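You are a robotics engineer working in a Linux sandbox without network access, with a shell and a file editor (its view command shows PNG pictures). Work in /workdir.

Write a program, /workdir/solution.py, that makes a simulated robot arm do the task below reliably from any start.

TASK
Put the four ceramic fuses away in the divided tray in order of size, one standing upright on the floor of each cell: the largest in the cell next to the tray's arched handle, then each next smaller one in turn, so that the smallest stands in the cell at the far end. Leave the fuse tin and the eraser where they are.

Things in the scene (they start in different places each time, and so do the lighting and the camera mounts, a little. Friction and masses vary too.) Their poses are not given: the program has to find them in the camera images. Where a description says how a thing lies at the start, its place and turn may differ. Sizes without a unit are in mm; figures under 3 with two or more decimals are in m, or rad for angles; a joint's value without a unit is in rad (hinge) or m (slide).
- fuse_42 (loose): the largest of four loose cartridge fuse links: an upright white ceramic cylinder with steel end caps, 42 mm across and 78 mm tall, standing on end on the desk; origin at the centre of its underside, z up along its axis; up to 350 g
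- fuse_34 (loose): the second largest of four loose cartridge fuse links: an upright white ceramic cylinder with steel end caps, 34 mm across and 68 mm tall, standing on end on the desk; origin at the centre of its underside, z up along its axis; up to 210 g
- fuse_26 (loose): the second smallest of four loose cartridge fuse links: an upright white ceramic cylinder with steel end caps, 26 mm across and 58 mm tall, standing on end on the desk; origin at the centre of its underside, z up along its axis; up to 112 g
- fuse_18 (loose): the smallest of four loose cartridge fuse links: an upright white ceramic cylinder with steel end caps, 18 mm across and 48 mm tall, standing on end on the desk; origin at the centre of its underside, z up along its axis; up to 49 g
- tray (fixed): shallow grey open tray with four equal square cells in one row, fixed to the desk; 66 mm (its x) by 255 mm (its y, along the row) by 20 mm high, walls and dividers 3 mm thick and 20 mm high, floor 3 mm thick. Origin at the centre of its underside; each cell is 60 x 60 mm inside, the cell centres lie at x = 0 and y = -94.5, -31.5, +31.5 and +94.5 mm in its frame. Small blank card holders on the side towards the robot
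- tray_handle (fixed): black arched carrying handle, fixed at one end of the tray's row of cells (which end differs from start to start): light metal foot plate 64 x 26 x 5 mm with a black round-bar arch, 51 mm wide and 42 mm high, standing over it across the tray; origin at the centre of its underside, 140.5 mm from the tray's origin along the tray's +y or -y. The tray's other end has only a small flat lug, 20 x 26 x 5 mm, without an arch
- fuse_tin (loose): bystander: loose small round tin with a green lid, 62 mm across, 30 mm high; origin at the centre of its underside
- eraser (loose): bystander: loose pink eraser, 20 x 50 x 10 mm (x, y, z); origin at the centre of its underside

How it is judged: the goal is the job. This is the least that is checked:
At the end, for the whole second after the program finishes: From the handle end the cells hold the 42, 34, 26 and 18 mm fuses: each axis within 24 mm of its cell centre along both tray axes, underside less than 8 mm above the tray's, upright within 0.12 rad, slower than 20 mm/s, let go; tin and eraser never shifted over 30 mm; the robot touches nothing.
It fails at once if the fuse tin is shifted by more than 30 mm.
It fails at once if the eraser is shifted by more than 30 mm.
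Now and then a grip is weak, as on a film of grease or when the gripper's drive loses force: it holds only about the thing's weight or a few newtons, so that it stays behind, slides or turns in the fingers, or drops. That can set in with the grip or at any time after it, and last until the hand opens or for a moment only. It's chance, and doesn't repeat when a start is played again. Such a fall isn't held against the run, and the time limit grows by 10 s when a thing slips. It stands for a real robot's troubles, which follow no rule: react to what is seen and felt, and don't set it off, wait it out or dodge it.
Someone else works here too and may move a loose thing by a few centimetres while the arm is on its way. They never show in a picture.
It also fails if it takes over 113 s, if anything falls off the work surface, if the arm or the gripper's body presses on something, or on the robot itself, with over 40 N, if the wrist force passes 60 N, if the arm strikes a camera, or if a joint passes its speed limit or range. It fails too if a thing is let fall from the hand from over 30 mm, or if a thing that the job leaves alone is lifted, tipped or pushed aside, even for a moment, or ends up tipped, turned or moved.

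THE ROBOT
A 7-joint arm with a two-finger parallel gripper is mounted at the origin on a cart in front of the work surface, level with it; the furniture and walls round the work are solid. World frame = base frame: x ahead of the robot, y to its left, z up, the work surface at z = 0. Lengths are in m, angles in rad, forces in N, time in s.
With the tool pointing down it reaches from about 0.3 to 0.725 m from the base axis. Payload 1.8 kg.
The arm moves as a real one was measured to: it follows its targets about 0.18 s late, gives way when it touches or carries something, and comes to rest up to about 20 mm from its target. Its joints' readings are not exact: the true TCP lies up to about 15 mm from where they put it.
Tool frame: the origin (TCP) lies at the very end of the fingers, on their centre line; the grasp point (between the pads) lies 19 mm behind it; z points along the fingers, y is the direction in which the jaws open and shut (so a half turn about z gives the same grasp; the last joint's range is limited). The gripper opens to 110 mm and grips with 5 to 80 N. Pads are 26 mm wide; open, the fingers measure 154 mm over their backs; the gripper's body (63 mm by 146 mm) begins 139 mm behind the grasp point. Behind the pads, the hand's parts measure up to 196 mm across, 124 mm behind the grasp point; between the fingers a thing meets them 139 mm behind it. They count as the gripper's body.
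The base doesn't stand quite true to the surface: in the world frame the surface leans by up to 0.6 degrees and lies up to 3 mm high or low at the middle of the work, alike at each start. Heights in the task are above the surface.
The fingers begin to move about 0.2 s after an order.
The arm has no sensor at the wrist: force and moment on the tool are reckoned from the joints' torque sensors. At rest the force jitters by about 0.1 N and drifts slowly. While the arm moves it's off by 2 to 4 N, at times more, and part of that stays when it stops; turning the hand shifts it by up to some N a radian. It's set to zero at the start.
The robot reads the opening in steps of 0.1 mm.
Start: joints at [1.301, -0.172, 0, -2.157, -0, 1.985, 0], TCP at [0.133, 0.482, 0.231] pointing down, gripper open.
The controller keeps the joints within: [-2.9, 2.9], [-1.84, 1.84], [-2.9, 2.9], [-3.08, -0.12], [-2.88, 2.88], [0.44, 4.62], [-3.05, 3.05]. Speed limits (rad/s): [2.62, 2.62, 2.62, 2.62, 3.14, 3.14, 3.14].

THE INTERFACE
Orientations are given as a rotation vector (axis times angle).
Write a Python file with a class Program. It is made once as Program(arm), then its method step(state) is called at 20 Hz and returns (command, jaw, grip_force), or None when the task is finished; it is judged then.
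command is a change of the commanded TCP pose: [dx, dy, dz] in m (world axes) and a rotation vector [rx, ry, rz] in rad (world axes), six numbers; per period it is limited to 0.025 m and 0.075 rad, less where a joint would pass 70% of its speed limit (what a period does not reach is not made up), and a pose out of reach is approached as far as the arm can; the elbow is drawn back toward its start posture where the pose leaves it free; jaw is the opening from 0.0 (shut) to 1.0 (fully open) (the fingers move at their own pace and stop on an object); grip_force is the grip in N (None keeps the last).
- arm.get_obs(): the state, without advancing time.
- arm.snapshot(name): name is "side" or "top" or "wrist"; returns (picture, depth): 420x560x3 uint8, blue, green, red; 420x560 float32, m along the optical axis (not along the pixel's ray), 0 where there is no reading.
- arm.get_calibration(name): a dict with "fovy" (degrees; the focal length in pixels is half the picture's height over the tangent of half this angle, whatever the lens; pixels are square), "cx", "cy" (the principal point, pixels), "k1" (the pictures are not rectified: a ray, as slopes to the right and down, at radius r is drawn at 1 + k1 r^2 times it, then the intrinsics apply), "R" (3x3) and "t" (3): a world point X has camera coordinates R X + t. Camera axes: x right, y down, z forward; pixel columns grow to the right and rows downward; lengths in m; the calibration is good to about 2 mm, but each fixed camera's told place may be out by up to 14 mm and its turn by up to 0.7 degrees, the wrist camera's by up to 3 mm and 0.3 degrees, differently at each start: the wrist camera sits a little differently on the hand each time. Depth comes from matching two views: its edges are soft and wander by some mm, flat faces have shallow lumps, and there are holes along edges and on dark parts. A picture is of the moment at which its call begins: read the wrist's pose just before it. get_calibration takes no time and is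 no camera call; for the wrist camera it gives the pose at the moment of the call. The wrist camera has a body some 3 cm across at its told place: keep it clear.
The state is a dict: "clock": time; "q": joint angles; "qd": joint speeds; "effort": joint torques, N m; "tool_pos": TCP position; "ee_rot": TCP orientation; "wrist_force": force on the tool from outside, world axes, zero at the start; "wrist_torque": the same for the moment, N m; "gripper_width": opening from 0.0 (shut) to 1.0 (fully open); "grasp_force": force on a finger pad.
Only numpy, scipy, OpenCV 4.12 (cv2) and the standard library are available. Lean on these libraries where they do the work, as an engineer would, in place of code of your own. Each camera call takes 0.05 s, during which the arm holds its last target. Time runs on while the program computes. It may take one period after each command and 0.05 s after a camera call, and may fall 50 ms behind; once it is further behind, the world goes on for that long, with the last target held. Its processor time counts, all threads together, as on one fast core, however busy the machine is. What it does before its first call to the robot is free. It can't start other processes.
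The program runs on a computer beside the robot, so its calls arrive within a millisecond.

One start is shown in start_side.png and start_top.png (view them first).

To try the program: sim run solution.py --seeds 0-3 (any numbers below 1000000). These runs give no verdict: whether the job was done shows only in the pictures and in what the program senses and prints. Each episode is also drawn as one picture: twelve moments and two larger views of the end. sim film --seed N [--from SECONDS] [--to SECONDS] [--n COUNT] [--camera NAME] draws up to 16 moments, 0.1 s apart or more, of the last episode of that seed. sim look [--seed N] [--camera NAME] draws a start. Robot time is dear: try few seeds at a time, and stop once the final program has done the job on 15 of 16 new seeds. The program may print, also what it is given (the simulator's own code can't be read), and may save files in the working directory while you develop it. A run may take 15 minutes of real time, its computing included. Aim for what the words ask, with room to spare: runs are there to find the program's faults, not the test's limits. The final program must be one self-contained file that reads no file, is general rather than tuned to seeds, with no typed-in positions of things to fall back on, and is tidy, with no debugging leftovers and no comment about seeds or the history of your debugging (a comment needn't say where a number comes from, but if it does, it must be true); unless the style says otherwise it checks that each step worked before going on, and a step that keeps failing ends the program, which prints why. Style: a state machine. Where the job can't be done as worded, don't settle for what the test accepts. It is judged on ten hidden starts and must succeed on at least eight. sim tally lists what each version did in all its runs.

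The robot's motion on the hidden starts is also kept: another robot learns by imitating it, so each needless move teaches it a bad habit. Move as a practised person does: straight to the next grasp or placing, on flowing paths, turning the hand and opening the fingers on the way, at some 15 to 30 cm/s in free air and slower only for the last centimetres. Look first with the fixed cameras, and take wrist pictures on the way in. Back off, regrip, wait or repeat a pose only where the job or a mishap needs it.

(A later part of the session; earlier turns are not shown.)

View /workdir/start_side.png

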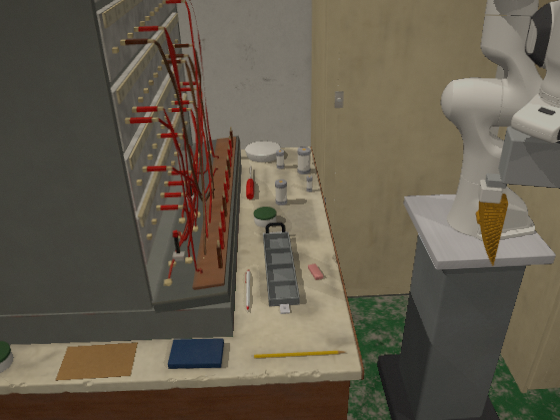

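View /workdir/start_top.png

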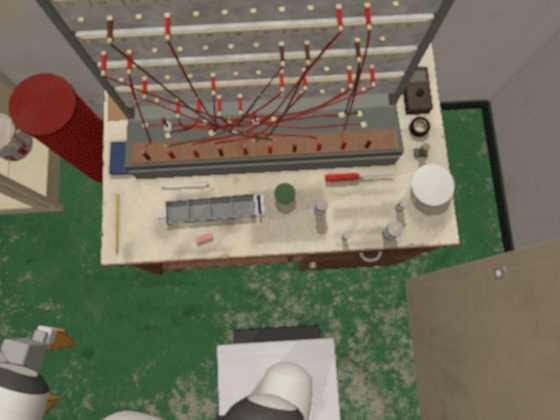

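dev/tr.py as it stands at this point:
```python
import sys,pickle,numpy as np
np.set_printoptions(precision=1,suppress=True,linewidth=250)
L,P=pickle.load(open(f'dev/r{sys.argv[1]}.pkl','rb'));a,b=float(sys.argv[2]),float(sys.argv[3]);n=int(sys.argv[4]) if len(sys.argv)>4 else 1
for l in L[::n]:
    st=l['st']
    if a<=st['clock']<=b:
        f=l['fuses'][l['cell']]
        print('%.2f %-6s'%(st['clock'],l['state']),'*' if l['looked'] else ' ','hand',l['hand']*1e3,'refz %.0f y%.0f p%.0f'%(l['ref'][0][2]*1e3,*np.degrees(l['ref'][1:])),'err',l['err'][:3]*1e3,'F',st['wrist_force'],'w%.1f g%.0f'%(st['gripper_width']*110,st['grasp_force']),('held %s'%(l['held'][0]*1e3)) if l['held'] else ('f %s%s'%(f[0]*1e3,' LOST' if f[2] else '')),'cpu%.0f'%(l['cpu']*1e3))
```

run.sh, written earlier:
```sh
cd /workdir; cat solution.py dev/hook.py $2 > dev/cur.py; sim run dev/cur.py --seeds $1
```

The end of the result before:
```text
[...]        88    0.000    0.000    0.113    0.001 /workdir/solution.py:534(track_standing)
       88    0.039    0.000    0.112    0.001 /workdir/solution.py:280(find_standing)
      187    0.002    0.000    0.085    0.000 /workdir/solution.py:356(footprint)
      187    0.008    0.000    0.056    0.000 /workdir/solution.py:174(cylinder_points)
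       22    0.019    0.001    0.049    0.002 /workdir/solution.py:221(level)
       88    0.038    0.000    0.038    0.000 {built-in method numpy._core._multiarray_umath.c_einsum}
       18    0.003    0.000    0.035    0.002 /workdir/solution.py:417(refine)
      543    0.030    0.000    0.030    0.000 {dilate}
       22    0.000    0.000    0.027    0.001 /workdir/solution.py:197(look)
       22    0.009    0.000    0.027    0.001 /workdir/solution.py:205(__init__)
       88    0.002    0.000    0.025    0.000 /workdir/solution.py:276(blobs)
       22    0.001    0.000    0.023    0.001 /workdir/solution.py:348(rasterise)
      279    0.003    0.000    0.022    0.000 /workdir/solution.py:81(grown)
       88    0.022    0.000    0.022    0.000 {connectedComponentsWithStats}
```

```bash
cd /workdir; rm dev/r*.pkl dev/p*.pkl; bash dev/run.sh 2-7
```

```text
seed 2: ran (31.13 s, 0.33 s of it while the program computed)
  peaks (forces smoothed over 0.04 s; joint_speed as a share of its limit): {'wrist_N': 6.69, 'joint_speed': 0.46}; upsets: ['fuse_42 was moved 19 mm at 3.3 s']
  printed:
    0.0 reach 42   | 4.9 grip 42  yaw 83 pitch 0 gap 36 cost 0.0 | 8.1 release 42 slid 0.2  |
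    8.4 reach 34   | 10.3 grip 34  yaw 90 pitch 0 gap 36 cost 0.2 | 13.3 release 34 slid -0.2  |
    13.6 reach 26   | 17.0 grip 26  yaw 98 pitch 0 gap 36 cost 0.2 | 21.2 release 26 slid -0.1  |
    21.6 reach 18   | 24.5 grip 18  yaw 83 pitch 0 gap 36 cost 0.0 | 28.2 release 18 slid 0.0  |
    28.5 inspect 18   | All four fuses stand in their cells.
    29.7 end 18   | final [array([2.3, 3.5, 3.1]), array([ 0.4, -0.4,  3.2]), array([-3.1,  0.2,  3.1]), array([-2. ,  2.4,  2.9])]
    log 3
seed 3: ran (30.22 s, 0.32 s of it while the program computed)
  peaks (forces smoothed over 0.04 s; joint_speed as a share of its limit): {'wrist_N': 8.33, 'joint_speed': 0.53}; upsets: ['fuse_42 was moved 25 mm at 3.1 s']
  printed:
    0.0 reach 42   | 5.0 grip 42  yaw 99 pitch 0 gap 36 cost 0.2 | 8.4 release 42 slid -0.1  |
    8.7 reach 34   | 11.4 grip 34  yaw 91 pitch 0 gap 36 cost 0.0 | 15.2 release 34 slid -0.1  |
    15.5 reach 26   | 18.0 grip 26  yaw 91 pitch 0 gap 36 cost 0.0 | 21.4 release 26 slid -0.1  |
    21.8 reach 18   | 24.2 grip 18  yaw 92 pitch 0 gap 36 cost 0.0 | 27.3 release 18 slid 0.0  |
    27.6 inspect 18   | All four fuses stand in their cells.
    28.7 end 18   | final [array([4.3, 4.2, 3. ]), array([-1.5,  0. ,  2.9]), array([-2.9,  0.1,  3. ]), array([-1. ,  2.3,  2.9])]
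    log 0
seed 4: ran (31.9 s, 0.4 s of it while the program computed)
  peaks (forces smoothed over 0.04 s; joint_speed as a share of its limit): {'wrist_N': 6.57, 'joint_speed': 0.35}
  printed:
    0.0 reach 42   | 4.0 grip 42  yaw 74 pitch 0 gap 36 cost 0.2 | 6.6 release 42 slid 0.0  |
    6.9 reach 34   | 10.0 grip 34  yaw 53 pitch 0 gap 36 cost 0.0 | 14.0 release 34 slid 0.0  |
    14.3 reach 26   | 17.5 grip 26  yaw 83 pitch 0 gap 36 cost 0.0 | 21.6 release 26 slid -0.2  |
    21.9 reach 18   | 25.0 grip 18  yaw 83 pitch 0 gap 36 cost 0.0 | 29.0 release 18 slid 0.0  |
    29.4 inspect 18   | All four fuses stand in their cells.
    30.4 end 18   | final [array([0.9, 3. , 3.2]), array([-2. , -0.4,  3. ]), array([-2.2, -0.7,  3.2]), array([-2.2,  0.2,  3.2])]
    log 2
seed 5: ran (31.8 s, 0.4 s of it while the program computed)
  peaks (forces smoothed over 0.04 s; joint_speed as a share of its limit): {'wrist_N': 8.57, 'joint_speed': 0.44}
  printed:
    0.0 reach 42   | 4.1 grip 42  yaw 85 pitch 0 gap 36 cost 0.0 | 8.1 release 42 slid -0.2  |
    8.4 reach 34   | 12.4 grip 34  yaw 101 pitch 0 gap 36 cost 0.6 | 16.8 release 34 slid 0.0  |
    17.1 reach 26   | 20.6 grip 26  yaw 86 pitch 0 gap 36 cost 0.0 | 24.0 release 26 slid 0.0  |
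    24.4 reach 18   | 26.6 grip 18  yaw 79 pitch 0 gap 36 cost 0.0 | 29.1 release 18 slid 0.0  |
    29.4 inspect 18   | All four fuses stand in their cells.
    30.2 end 18   | final [array([ 0.9, -1.7,  2.9]), array([ 0.3, -1. ,  2.9]), array([-0.3, -1.9,  2.8]), array([-0.3,  0.4,  2.6])]
    log 1
seed 6: ran (27.48 s, 0.13 s of it while the program computed)
  peaks (forces smoothed over 0.04 s; joint_speed as a share of its limit): {'wrist_N': 10.48, 'joint_speed': 0.31}
  printed:
    0.0 reach 42   | 3.7 grip 42  yaw 19 pitch 0 gap 36 cost 0.0 | 6.7 release 42 slid 0.1  |
    7.0 reach 34   | 10.1 grip 34  yaw 88 pitch 0 gap 36 cost 0.0 | 13.5 release 34 slid -0.0  |
    13.8 reach 26   | 16.9 grip 26  yaw 51 pitch 0 gap 36 cost 0.0 | 20.2 release 26 slid -0.1  |
    20.5 reach 18   | 22.5 grip 18  yaw 88 pitch 0 gap 36 cost 0.0 | 24.9 release 18 slid -0.1  |
    25.2 inspect 18   | All four fuses stand in their cells.
    26.0 end 18   | final [array([-1.2, -2.1,  2.9]), array([-3. , -1.2,  2.9]), array([-2.6, -0.9,  2.9]), array([-2.3, -1.3,  2.7])]
    log 4
seed 7: ran (31.59 s, 0.34 s of it while the program computed)
  peaks (forces smoothed over 0.04 s; joint_speed as a share of its limit): {'wrist_N': 6.35, 'joint_speed': 0.39}
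  printed:
    0.1 reach 42   | 4.0 grip 42  yaw 86 pitch 0 gap 36 cost 0.0 | 7.0 release 42 slid -0.1  |
    7.4 reach 34   | 10.3 grip 34  yaw 86 pitch 0 gap 36 cost 0.0 | 14.1 release 34 slid 0.2  |
    14.4 reach 26   | 16.9 grip 26  yaw 86 pitch 0 gap 36 cost 0.0 | 20.1 release 26 slid -0.0  |
    20.4 reach 18   | 24.1 grip 18  yaw 86 pitch 0 gap 36 cost 0.0 | 28.7 release 18 slid -0.0  |
    29.0 inspect 18   | All four fuses stand in their cells.
    30.1 end 18   | final [array([0.1, 2.5, 2.9]), array([ 1.2, -0. ,  3. ]), array([-1.6, -0.9,  2.9]), array([-3.3,  1.9,  2.9])]
    log 5
seed 2 drawn, picture: /workdir/pics/film_19_2.png
seed 3 drawn, picture: /workdir/pics/film_19_3.png
seed 4 drawn, picture: /workdir/pics/film_19_4.png
seed 5 drawn, picture: /workdir/pics/film_19_5.png
seed 6 drawn, picture: /workdir/pics/film_19_6.png
seed 7 drawn, picture: /workdir/pics/film_19_7.png
6 run
```

View /workdir/pics/film_19_6.png

```bash
cd /workdir; python3 dev/tr.py 0 2.6 8.6 2 | cut -c1-170; echo; python3 dev/tr.py 1 9.5 17 2| cut -c1-170
```

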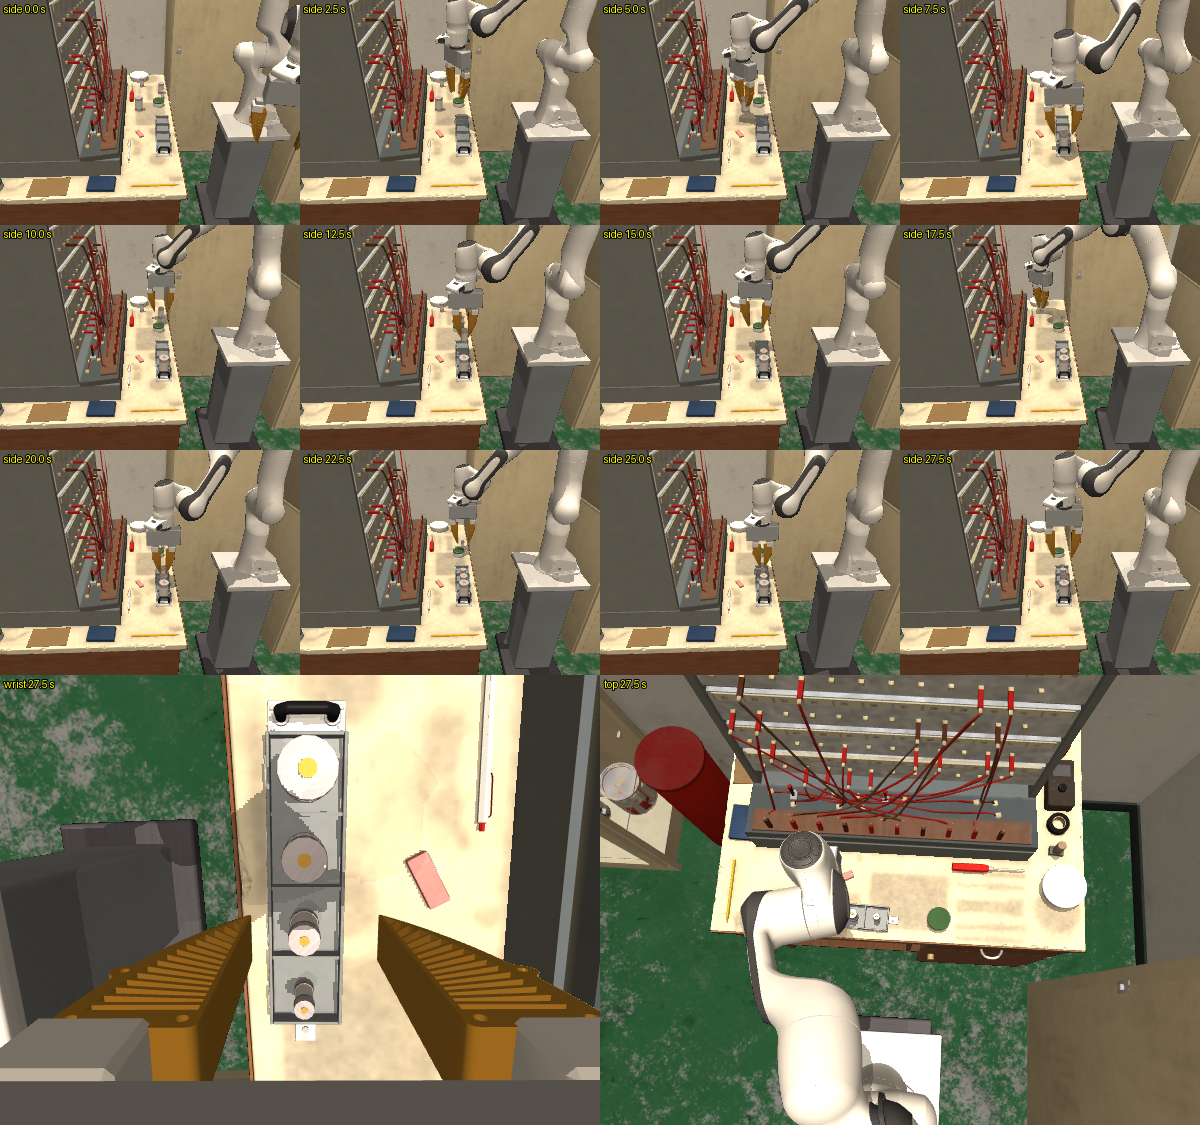

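```text
2.73 reach    hand [367.8 -78.4 222.2] refz 220 y87 p0 err [ 1.3 -7.7 -1.5] F [ 0.1 -1.8 -2.9] w78.0 g0 f [ 500.9 -386.6   39. ] cpu3
2.83 reach  * hand [ 379.5 -103.8  220.5] refz 197 y88 p0 err [ 0.9 -8.3  0.1] F [-0.4 -0.3 -1.8] w78.0 g0 f [ 500.9 -386.6   39. ] cpu93
2.98 reach    hand [ 398.7 -145.6  213.6] refz 175 y88 p0 err [-1.2 -5.8  0.6] F [ 0.1 -0.6 -2.1] w78.0 g0 f [ 500.9 -386.6   39. ] cpu1
3.12 reach    hand [ 416.3 -180.9  189.4] refz 158 y89 p0 err [-2.5 -7.8  3.4] F [ 0.1 -1.6 -1.2] w78.0 g0 f [ 500.9 -386.6   39. ] cpu2
3.23 reach  * hand [ 423.5 -205.   168.8] refz 142 y91 p0 err [ 1.6 -9.7  8.2] F [-0.7 -2.4 -2.7] w78.0 g0 f [ 500.9 -386.6   39. ] cpu79
3.38 reach    hand [ 434.  -237.5  145.6] refz 130 y94 p0 err [  8.2 -16.4  10.8] F [-1.1 -1.9 -4.5] w78.0 g0 f [ 500.9 -386.6   39. ] cpu1
3.52 reach    hand [ 450.1 -266.2  141.6] refz 119 y96 p0 err [  8.2 -24.5  -0.9] F [-0.7 -0.9 -2.1] w78.0 g0 f [ 500.9 -386.6   39. ] cpu2
3.62 reach  * hand [ 464.5 -290.8  143.1] refz 105 y98 p0 err [  4.9 -25.4 -12.7] F [-2.9 -1.4 -3.6] w78.0 g0 f [ 483.2 -375.5   39. ] cpu95
3.77 reach    hand [ 484.3 -331.7  136.1] refz 97 y99 p0 err [ -0.8 -17.9 -19.6] F [ 0.7 -2.3  0.3] w78.0 g0 f [ 483.2 -375.5   39. ] cpu0
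3.92 reach    hand [ 475.6 -353.7  106.7] refz 94 y99 p0 err [ 10.  -13.7  -3.1] F [ 1.7 -0.8 -2.7] w78.0 g0 f [ 481.7 -375.9   39. ] cpu0
4.03 reach  * hand [ 464.  -358.9   90. ] refz 93 y100 p0 err [ 19.7 -13.8   7.6] F [-0.3 -0.1 -4.3] w78.0 g0 f [ 481.9 -375.6   39. ] cpu40
4.17 reach    hand [ 462.5 -364.5   85.4] refz 93 y100 p0 err [ 19.1 -10.7   8.8] F [-1.5 -0.1 -2. ] w78.0 g0 f [ 481.9 -375.6   39. ] cpu4
4.33 reach    hand [ 473.8 -370.2   93.6] refz 89 y100 p0 err [ 7.4 -5.5 -0.3] F [-3.  -1.  -3.3] w78.0 g0 f [ 481.5 -375.7   39. ] cpu0
4.42 reach  * hand [ 481.3 -371.7   98.5] refz 65 y100 p0 err [-0.3 -4.  -5.5] F [-3.  -1.6 -0.2] w78.0 g0 f [ 481.3 -376.3   39. ] cpu87
4.58 reach    hand [ 484.4 -369.5   90.7] refz 57 y100 p0 err [-3.6 -6.3 -9.7] F [-2.  -1.1 -0.1] w78.0 g0 f [ 481.3 -376.3   39. ] cpu2
4.72 reach    hand [ 481.3 -370.4   71.2] refz 53 y100 p0 err [-0.7 -5.8 -6.5] F [-1.3 -0.  -1.4] w78.0 g0 f [ 481.3 -376.2   39. ] cpu0
4.83 reach  * hand [ 478.4 -372.4   61.5] refz 43 y100 p0 err [ 2.1 -4.  -2.4] F [-2.4  1.6 -0.7] w78.0 g0 f [ 481.5 -375.7   39. ] cpu46
4.97 reach    hand [ 479.6 -374.8   52.8] refz 38 y100 p0 err [ 1.  -1.5 -2.2] F [-2.9  0.1 -2.5] w78.0 g0 f [ 481.5 -375.7   39. ] cpu2
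5.12 grip     hand [ 481.6 -374.8   46.2] refz 36 y100 p0 err [-0.9 -1.2 -3.6] F [ 0.4 -0.9 -1.9] w78.0 g0 f [ 481.3 -375.6   39. ] cpu1
5.22 grip     hand [ 482.5 -374.    42.9] refz 36 y100 p0 err [-1.8 -1.9 -4.2] F [-0.3  0.2 -3.5] w78.0 g0 f [ 481.3 -375.6   39. ] cpu1
5.33 grip     hand [ 483.8 -373.1   40.7] refz 36 y100 p0 err [-3.2 -2.7 -3.7] F [-0.2 -0.  -2.2] w68.9 g0 f [ 481.3 -375.6   39. ] cpu0
5.42 carry    hand [ 484.2 -373.3   38.8] refz 36 y100 p0 err [-3.7 -2.4 -2.5] F [-3.   0.8  5.8] w39.1 g45 held [-1.8 -0.  -0.2] cpu14
5.53 carry  * hand [ 484.3 -373.5   38.9] refz 59 y100 p0 err [-3.9 -2.2 -2.8] F [0.2 0.2 0.3] w39.1 g45 held [-2.1 -0.  -0.3] cpu40
5.67 carry    hand [ 482.4 -375.9   40.5] refz 84 y100 p0 err [-1.9  0.2  1.6] F [ 1.3 -0.4 -5.6] w39.1 g45 held [-2.1 -0.  -0.3] cpu1
5.83 carry    hand [ 480.7 -379.1   56.7] refz 105 y99 p-0 err [-0.2  3.3  7.8] F [ 1.2 -0.6 -6.7] w39.1 g45 held [-2.2 -0.  -0.2] cpu2
5.92 carry  * hand [ 481.8 -376.8   77.8] refz 118 y99 p-0 err [-1.4  4.1  5.6] F [-1.8 -1.4 -6.8] w39.1 g45 held [-2.2 -0.  -0.2] cpu68
6.08 carry    hand [ 484.6 -364.   110.8] refz 121 y99 p-0 err [-4.4  3.5 -5.2] F [ 0.1  0.6 -3.2] w39.1 g45 held [-2.2 -0.  -0.2] cpu3
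6.22 carry    hand [ 487.8 -353.5  127. ] refz 122 y99 p-0 err [ -7.6  -0.9 -10.5] F [-0.3 -1.9 -1.8] w39.1 g45 held [-2.4 -0.  -0.3] cpu3
6.33 carry  * hand [ 483.  -344.7  124.5] refz 122 y98 p-0 err [-3.   1.2 -4.7] F [ 0.6 -2.8 -1.9] w39.1 g45 held [-2.2 -0.  -0.2] cpu50
6.47 carry    hand [ 473.5 -314.4  113. ] refz 122 y97 p-0 err [5.8 6.1 8.3] F [-1.4 -2.6 -4.4] w39.1 g45 held [-2.2 -0.  -0.2] cpu1
6.62 carry    hand [ 476.  -270.1  109.7] refz 122 y97 p-0 err [ 2.6  1.  11.8] F [-0.2  0.5 -4.1] w39.1 g45 held [-2.3 -0.  -0.2] cpu0
6.72 carry  * hand [ 480.  -237.6  113.8] refz 121 y96 p-0 err [-1.9 -3.6  7.4] F [ 0.2 -0.5 -5.1] w39.1 g45 held [-2.2 -0.  -0.2] cpu58
6.88 carry    hand [ 480.3 -192.6  123.3] refz 121 y95 p-0 err [-2.9 -5.8 -2.1] F [ 0.  -0.7 -4.2] w39.1 g45 held [-2.2 -0.  -0.2] cpu1
7.03 carry    hand [ 476.5 -153.3  127. ] refz 121 y95 p-0 err [ 0.2 -4.3 -6.1] F [-1.  -2.8 -3.3] w39.1 g45 held [-2.3 -0.  -0.3] cpu4
7.12 carry  * hand [ 474.4 -127.3  124.9] refz 115 y94 p-0 err [ 1.8 -2.1 -4.5] F [-0.6 -3.9 -4.9] w39.1 g45 held [-2.3 -0.  -0.3] cpu54
7.28 carry    hand [474.  -84.5 119. ] refz 106 y93 p-0 err [ 1.4 -2.   0.4] F [-1.4 -1.8 -3.9] w39.1 g45 held [-2.3 -0.  -0.3] cpu1
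7.42 carry    hand [474.7 -42.  109.6] refz 99 y93 p-0 err [-0.3 -3.8  2.7] F [-0.4 -0.8 -5.7] w39.1 g45 held [-2.4 -0.  -0.3] cpu3
7.53 carry  * hand [473.1 -14.7 103. ] refz 96 y92 p-0 err [ 0.7 -2.8  2.2] F [ 0.5 -1.5 -4.2] w39.1 g45 held [-2.3 -0.  -0.3] cpu61
7.67 carry    hand [469.9  22.6  98.4] refz 96 y92 p-0 err [ 3.2 -1.5  0.2] F [ 0.6  0.7 -2.5] w39.1 g45 held [-2.3 -0.  -0.3] cpu3
7.83 carry    hand [468.7  48.6  98.2] refz 79 y92 p-0 err [ 4.2 -1.9 -1.9] F [-0.1 -0.2 -4.6] w39.1 g45 held [-2.4 -0.  -0.3] cpu2
7.92 carry  * hand [469.2  58.3  97.2] refz 61 y92 p-0 err [ 3.8 -0.2 -4.4] F [-0.3 -1.  -2.2] w39.1 g45 held [-2.3 -0.  -0.3] cpu41
8.07 carry    hand [472.3  63.8  81.8] refz 52 y92 p-0 err [ 1.2  2.2 -6.6] F [-1.  -0.9 -3. ] w39.1 g45 held [-2.3 -0.  -0.3] cpu0
8.22 lower    hand [470.8  64.3  59.2] refz 46 y92 p-0 err [2.9 4.4 0.9] F [-0.5 -0.9 -6. ] w39.1 g45 held [-2.4 -0.  -0.3] cpu1
8.32 lower  * hand [470.   64.5  48.2] refz 41 y92 p-0 err [3.8 4.9 4.4] F [-0.6 -1.9 -4.9] w39.1 g45 held [-2.3 -0.  -0.3] cpu53
8.47 release   hand [470.4  65.6  42.3] refz 40 y92 p-0 err [3.5 4.3 3.3] F [-1.  -2.1 -3.1] w39.1 g45 f [471.   63.   42.9] cpu0

9.52 reach    hand [534.8 213.  118.1] refz 124 y91 p0 err [-5.2  6.   5.2] F [ 0.8 -3.1  0.1] w70.0 g0 f [ 514.8 -387.3   34. ] cpu3
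9.67 reach    hand [534.3 170.6 116.5] refz 124 y91 p0 err [-5.8  7.8  7.9] F [ 1.4 -1.1 -1.4] w70.0 g0 f [ 514.8 -387.3   34. ] cpu1
9.77 reach  * hand [532.4 146.5 119.9] refz 125 y92 p0 err [-4.7  3.8  5.1] F [ 1.5 -1.   1.2] w70.0 g0 f [ 514.8 -387.3   34. ] cpu57
9.92 reach    hand [529.8 107.1 126.2] refz 125 y93 p0 err [-3.2  0.3 -1.2] F [ 2.4 -1.4 -0.1] w70.0 g0 f [ 514.8 -387.3   34. ] cpu2
10.07 reach    hand [528.7  63.4 129.5] refz 126 y94 p0 err [-3.2  3.3 -4. ] F [ 1.1 -1.1  1. ] w70.0 g0 f [ 514.8 -387.3   34. ] cpu0
10.17 reach  * hand [527.8  33.7 128.8] refz 126 y94 p0 err [-3.1  4.8 -2.7] F [ 1.3 -0.5 -0.1] w70.0 g0 f [ 514.8 -387.3   34. ] cpu42
10.32 reach    hand [526.   -9.3 125.2] refz 126 y95 p0 err [-2.4  4.9  0.9] F [ 2.4 -2.2 -0.7] w70.0 g0 f [ 514.8 -387.3   34. ] cpu0
10.47 reach    hand [523.5 -49.6 125. ] refz 127 y96 p0 err [-1.   4.5  1.7] F [2.1 1.1 0.5] w70.0 g0 f [ 514.8 -387.3   34. ] cpu2
10.57 reach  * hand [520.9 -76.1 125.6] refz 127 y97 p0 err [0.8 2.8 1.5] F [ 1.  -1.1 -0. ] w70.0 g0 f [ 514.8 -387.3   34. ] cpu56
10.72 reach    hand [ 516.4 -116.6  127.7] refz 127 y98 p0 err [ 4.2  0.4 -0.6] F [ 1.6 -3.4  0.2] w70.0 g0 f [ 514.8 -387.3   34. ] cpu2
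10.87 reach    hand [ 515.9 -157.8  131.6] refz 128 y98 p0 err [ 3.6  0.9 -4. ] F [ 0.9 -2.1  1.1] w70.0 g0 f [ 514.8 -387.3   34. ] cpu0
10.97 reach  * hand [ 517.1 -185.6  132.4] refz 127 y99 p0 err [ 1.7  0.5 -4.6] F [ 0.6 -0.6  0.6] w70.0 g0 f [ 514.8 -387.3   34. ] cpu38
11.12 reach    hand [ 517.5 -227.7  129.9] refz 120 y100 p0 err [ 0.1 -0.3 -2.1] F [ 0.1 -1.6 -0.9] w70.0 g0 f [ 514.8 -387.3   34. ] cpu0
11.27 reach    hand [ 516.8 -268.8  124.4] refz 111 y101 p0 err [-0.2  0.1  0.4] F [-0.1 -1.5  1.5] w70.0 g0 f [ 514.8 -387.3   34. ] cpu0
11.37 reach  * hand [ 515.7 -296.6  118.5] refz 101 y101 p0 err [ 0.1 -0.3  1.5] F [ 0.9  0.1 -1.3] w70.0 g0 f [ 517.5 -401.4   33.8] cpu64
11.52 reach    hand [ 513.3 -338.6  106.8] refz 94 y101 p0 err [1.5 1.3 2.4] F [ 0.9 -2.  -0.7] w70.0 g0 f [ 517.5 -401.4   33.8] cpu2
11.67 reach    hand [ 510.9 -373.3   96.5] refz 87 y102 p0 err [4.3 4.9 3.8] F [-0.1 -2.6  1.7] w70.0 g0 f [ 516.  -401.1   33.9] cpu1
11.77 reach  * hand [ 510.5 -389.    90.9] refz 73 y102 p0 err [4.8 5.1 3.8] F [-3.1 -3.2 -0.4] w70.0 g0 f [ 515.2 -401.4   33.9] cpu52
11.92 reach    hand [ 510.4 -397.9   82.3] refz 54 y102 p0 err [4.5 1.9 2.8] F [-0.2 -2.2  0.5] w70.0 g0 f [ 515.2 -401.4   33.9] cpu0
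12.07 reach    hand [ 510.6 -395.9   68.5] refz 42 y102 p0 err [ 3.6 -4.3 -0.3] F [ 0.8 -2.2  0.3] w70.0 g0 f [ 515.  -401.3   33.9] cpu0
12.17 reach  * hand [ 512.2 -395.9   55.7] refz 34 y102 p0 err [ 1.7 -5.3 -0.4] F [ 0.2 -1.7  0.3] w70.0 g0 f [ 514.7 -401.2   33.9] cpu56
12.32 reach    hand [ 514.  -398.9   38.3] refz 29 y102 p0 err [-0.4 -2.6  3. ] F [-1.6 -2.1 -0.8] w70.0 g0 f [ 514.7 -401.2   33.9] cpu1
12.47 grip     hand [ 513.8 -401.2   29.8] refz 26 y102 p0 err [-0.4 -0.3  3.7] F [ 0.9 -1.2 -0.9] w70.0 g0 f [ 514.6 -400.8   33.9] cpu1
12.57 grip     hand [ 513.9 -402.1   28.7] refz 26 y102 p0 err [-0.6  0.8  0.8] F [-0.6 -1.6  0.4] w70.0 g0 f [ 514.6 -400.8   33.9] cpu0
12.67 grip     hand [ 514.6 -402.3   28.3] refz 26 y102 p0 err [-1.3  1.1 -1. ] F [-0.4 -2.5  1.2] w60.9 g0 f [ 514.6 -400.8   33.9] cpu0
12.77 carry    hand [ 515.6 -401.7   27.9] refz 26 y102 p0 err [-2.3  0.6 -1.5] F [-1.7 -1.9  2.1] w31.1 g45 held [ 1.2 -0.  -6. ] cpu8
12.87 carry  * hand [ 516.4 -401.4   28. ] refz 49 y102 p0 err [-3.2  0.3 -1.8] F [-2.  -1.8  3.4] w31.1 g45 held [ 1.2 -0.  -6. ] cpu46
13.02 carry    hand [ 517.3 -401.4   29.5] refz 67 y102 p0 err [-4.   0.3  2.7] F [-1.2 -1.8 -2.6] w31.1 g45 held [ 1.2 -0.  -6. ] cpu1
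13.17 carry    hand [ 518.3 -401.9   43.6] refz 76 y102 p-0 err [-5.1  0.8  8.5] F [ 0.  -2.8 -3.5] w31.1 g45 held [ 1.3 -0.  -5.9] cpu4
13.27 carry  * hand [ 518.5 -401.    59.8] refz 80 y101 p-0 err [-5.3 -0.   5.2] F [ 0.6 -3.3 -3.1] w31.1 g45 held [ 1.4 -0.  -6. ] cpu58
13.42 carry    hand [ 517.7 -394.8   79. ] refz 80 y100 p-0 err [-4.2  6.5 -3.5] F [-0.2 -4.9 -2. ] w31.1 g45 held [ 1.4 -0.  -6. ] cpu4
13.57 carry    hand [ 514.  -364.3   81.5] refz 80 y99 p-0 err [ 0.2  9.  -2.6] F [ 0.  -3.8 -0.7] w31.1 g45 held [ 1.3 -0.  -5.9] cpu3
13.67 carry  * hand [ 514.5 -332.1   77.4] refz 80 y98 p-0 err [0.2 3.6 2. ] F [ 0.3 -4.  -2. ] w31.1 g45 held [ 1.2 -0.  -6. ] cpu68
13.82 carry    hand [ 520.  -281.4   72.5] refz 80 y98 p-0 err [-4.4 -4.7  7.2] F [ 2.1 -0.5 -2.8] w31.1 g45 held [ 1.2 -0.  -6. ] cpu6
13.97 carry    hand [ 521.3 -237.9   73.5] refz 80 y97 p-0 err [-4.9 -7.6  6. ] F [ 0.2 -1.6  0.1] w31.1 g45 held [ 1.4 -0.  -6. ] cpu2
14.07 carry  * hand [ 519.8 -213.    77.2] refz 80 y96 p-0 err [-2.8 -4.3  2.3] F [ 0.8 -3.4 -2.5] w31.1 g45 held [ 1.3 -0.  -6. ] cpu35
14.22 carry    hand [ 518.4 -174.5   82.4] refz 80 y95 p-0 err [-0.5  0.  -2.7] F [ 1.7 -1.6 -0.3] w31.1 g45 held [ 1.3 -0.  -6. ] cpu0
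14.37 carry    hand [ 519.4 -131.6   82.9] refz 80 y94 p-0 err [-0.7 -2.1 -3.3] F [ 0.1 -1.3 -1.6] w31.1 g45 held [ 1.2 -0.  -6. ] cpu1
14.47 carry  * hand [ 520.3 -101.7   80.6] refz 80 y93 p-0 err [-1.1 -3.8 -1.3] F [ 0.6 -2.7 -0.7] w31.1 g45 held [ 1.4 -0.  -6. ] cpu35
14.62 carry    hand [521.  -58.2  77.7] refz 80 y92 p-0 err [-0.9 -4.4  1.8] F [ 1.6  0.  -1.7] w31.1 g45 held [ 1.4 -0.  -6. ] cpu1
14.77 carry    hand [521.6 -17.8  77.3] refz 80 y92 p-0 err [-0.7 -4.1  2.2] F [-0.4 -3.   1.4] w31.1 g45 held [ 1.3 -0.  -6. ] cpu1
14.87 carry  * hand [522.4   8.9  78.2] refz 80 y91 p-0 err [-0.9 -2.6  1. ] F [ 1.  -1.3  0.8] w31.1 g45 held [ 1.1 -0.  -6. ] cpu55
15.02 carry    hand [520.9  50.8  79.5] refz 80 y90 p-0 err [ 1.4 -1.7 -0. ] F [ 0.5 -0.6 -0.9] w31.1 g45 held [ 1.1 -0.  -6. ] cpu2
15.17 carry    hand [517.7  92.1  80.7] refz 80 y89 p-1 err [ 5.4 -2.3 -1.4] F [ 0.6 -0.8 -1.6] w31.1 g45 held [ 1. -0. -6.] cpu0
15.27 carry  * hand [517.3 119.1  82.8] refz 80 y88 p-1 err [ 6.3 -1.1 -3.8] F [-0.2 -0.6 -2. ] w31.1 g45 held [ 1.1 -0.  -6. ] cpu53
15.42 carry    hand [521.  160.7  85.3] refz 78 y88 p-1 err [ 3.6  0.2 -6. ] F [ 0.9 -1.5 -1.8] w31.1 g45 held [ 1.1 -0.  -6. ] cpu0
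15.57 carry    hand [523.6 201.6  82.4] refz 71 y87 p-1 err [ 2.1 -0.8 -3.8] F [ 2.  -1.7 -2.9] w31.1 g45 held [ 1.2 -0.  -6. ] cpu0
15.67 carry  * hand [523.9 226.7  77.2] refz 63 y87 p-1 err [ 2.6 -1.8 -1.2] F [ 1.2 -1.9 -0.8] w31.1 g45 held [ 1.1 -0.  -6. ] cpu41
15.82 carry    hand [522.6 252.8  66.4] refz 53 y87 p-1 err [ 4.8 -3.6  3. ] F [ 0.8  0.6 -1.7] w31.1 g45 held [ 1.1 -0.  -6. ] cpu0
15.97 carry    hand [520.9 262.9  55.8] refz 46 y87 p-1 err [ 7.2 -1.7  4.7] F [ 0.5 -0.9 -0.5] w31.1 g45 held [ 1.2 -0.  -5.9] cpu0
16.07 carry  * hand [520.3 263.3  49.9] refz 45 y87 p-1 err [8.1 1.8 3.6] F [-0.4 -0.9 -1.5] w31.1 g45 held [ 1.1 -0.  -6. ] cpu49
16.22 carry    hand [523.1 262.2  45. ] refz 42 y87 p-1 err [5.4 5.  1.9] F [ 0.8 -1.5 -2.1] w31.1 g45 held [ 1.1 -0.  -6. ] cpu0
16.37 carry    hand [526.6 263.2  45. ] refz 38 y87 p-1 err [ 2.   4.7 -0.8] F [ 1.3 -2.6 -2.9] w31.1 g45 held [ 1.2 -0.  -6. ] cpu2
16.47 lower  * hand [527.5 265.2  44.5] refz 32 y87 p-1 err [ 1.   3.  -2.5] F [ 2.5 -3.  -1.6] w31.1 g45 held [ 1.2 -0.  -6. ] cpu48
16.62 lower    hand [527.6 268.1  39.4] refz 28 y87 p-1 err [ 1.   0.1 -3. ] F [ 2.3 -0.7 -0.9] w31.1 g45 held [ 1.2 -0.  -6. ] cpu0
16.77 release   hand [527.4 268.8  31.8] refz 25 y87 p-1 err [ 1.  -0.8 -0.3] F [ 0.3 -3.   1.3] w31.1 g45 f [528.9 269.8  37.8] cpu0
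16.87 release * hand [529.  268.6  31.4] refz 25 y87 p-1 err [-0.7 -0.6 -2.8] F [-2.6 -2.9  6.6] w31.1 g45 f [529.8 269.1  37.4] cpu37
```

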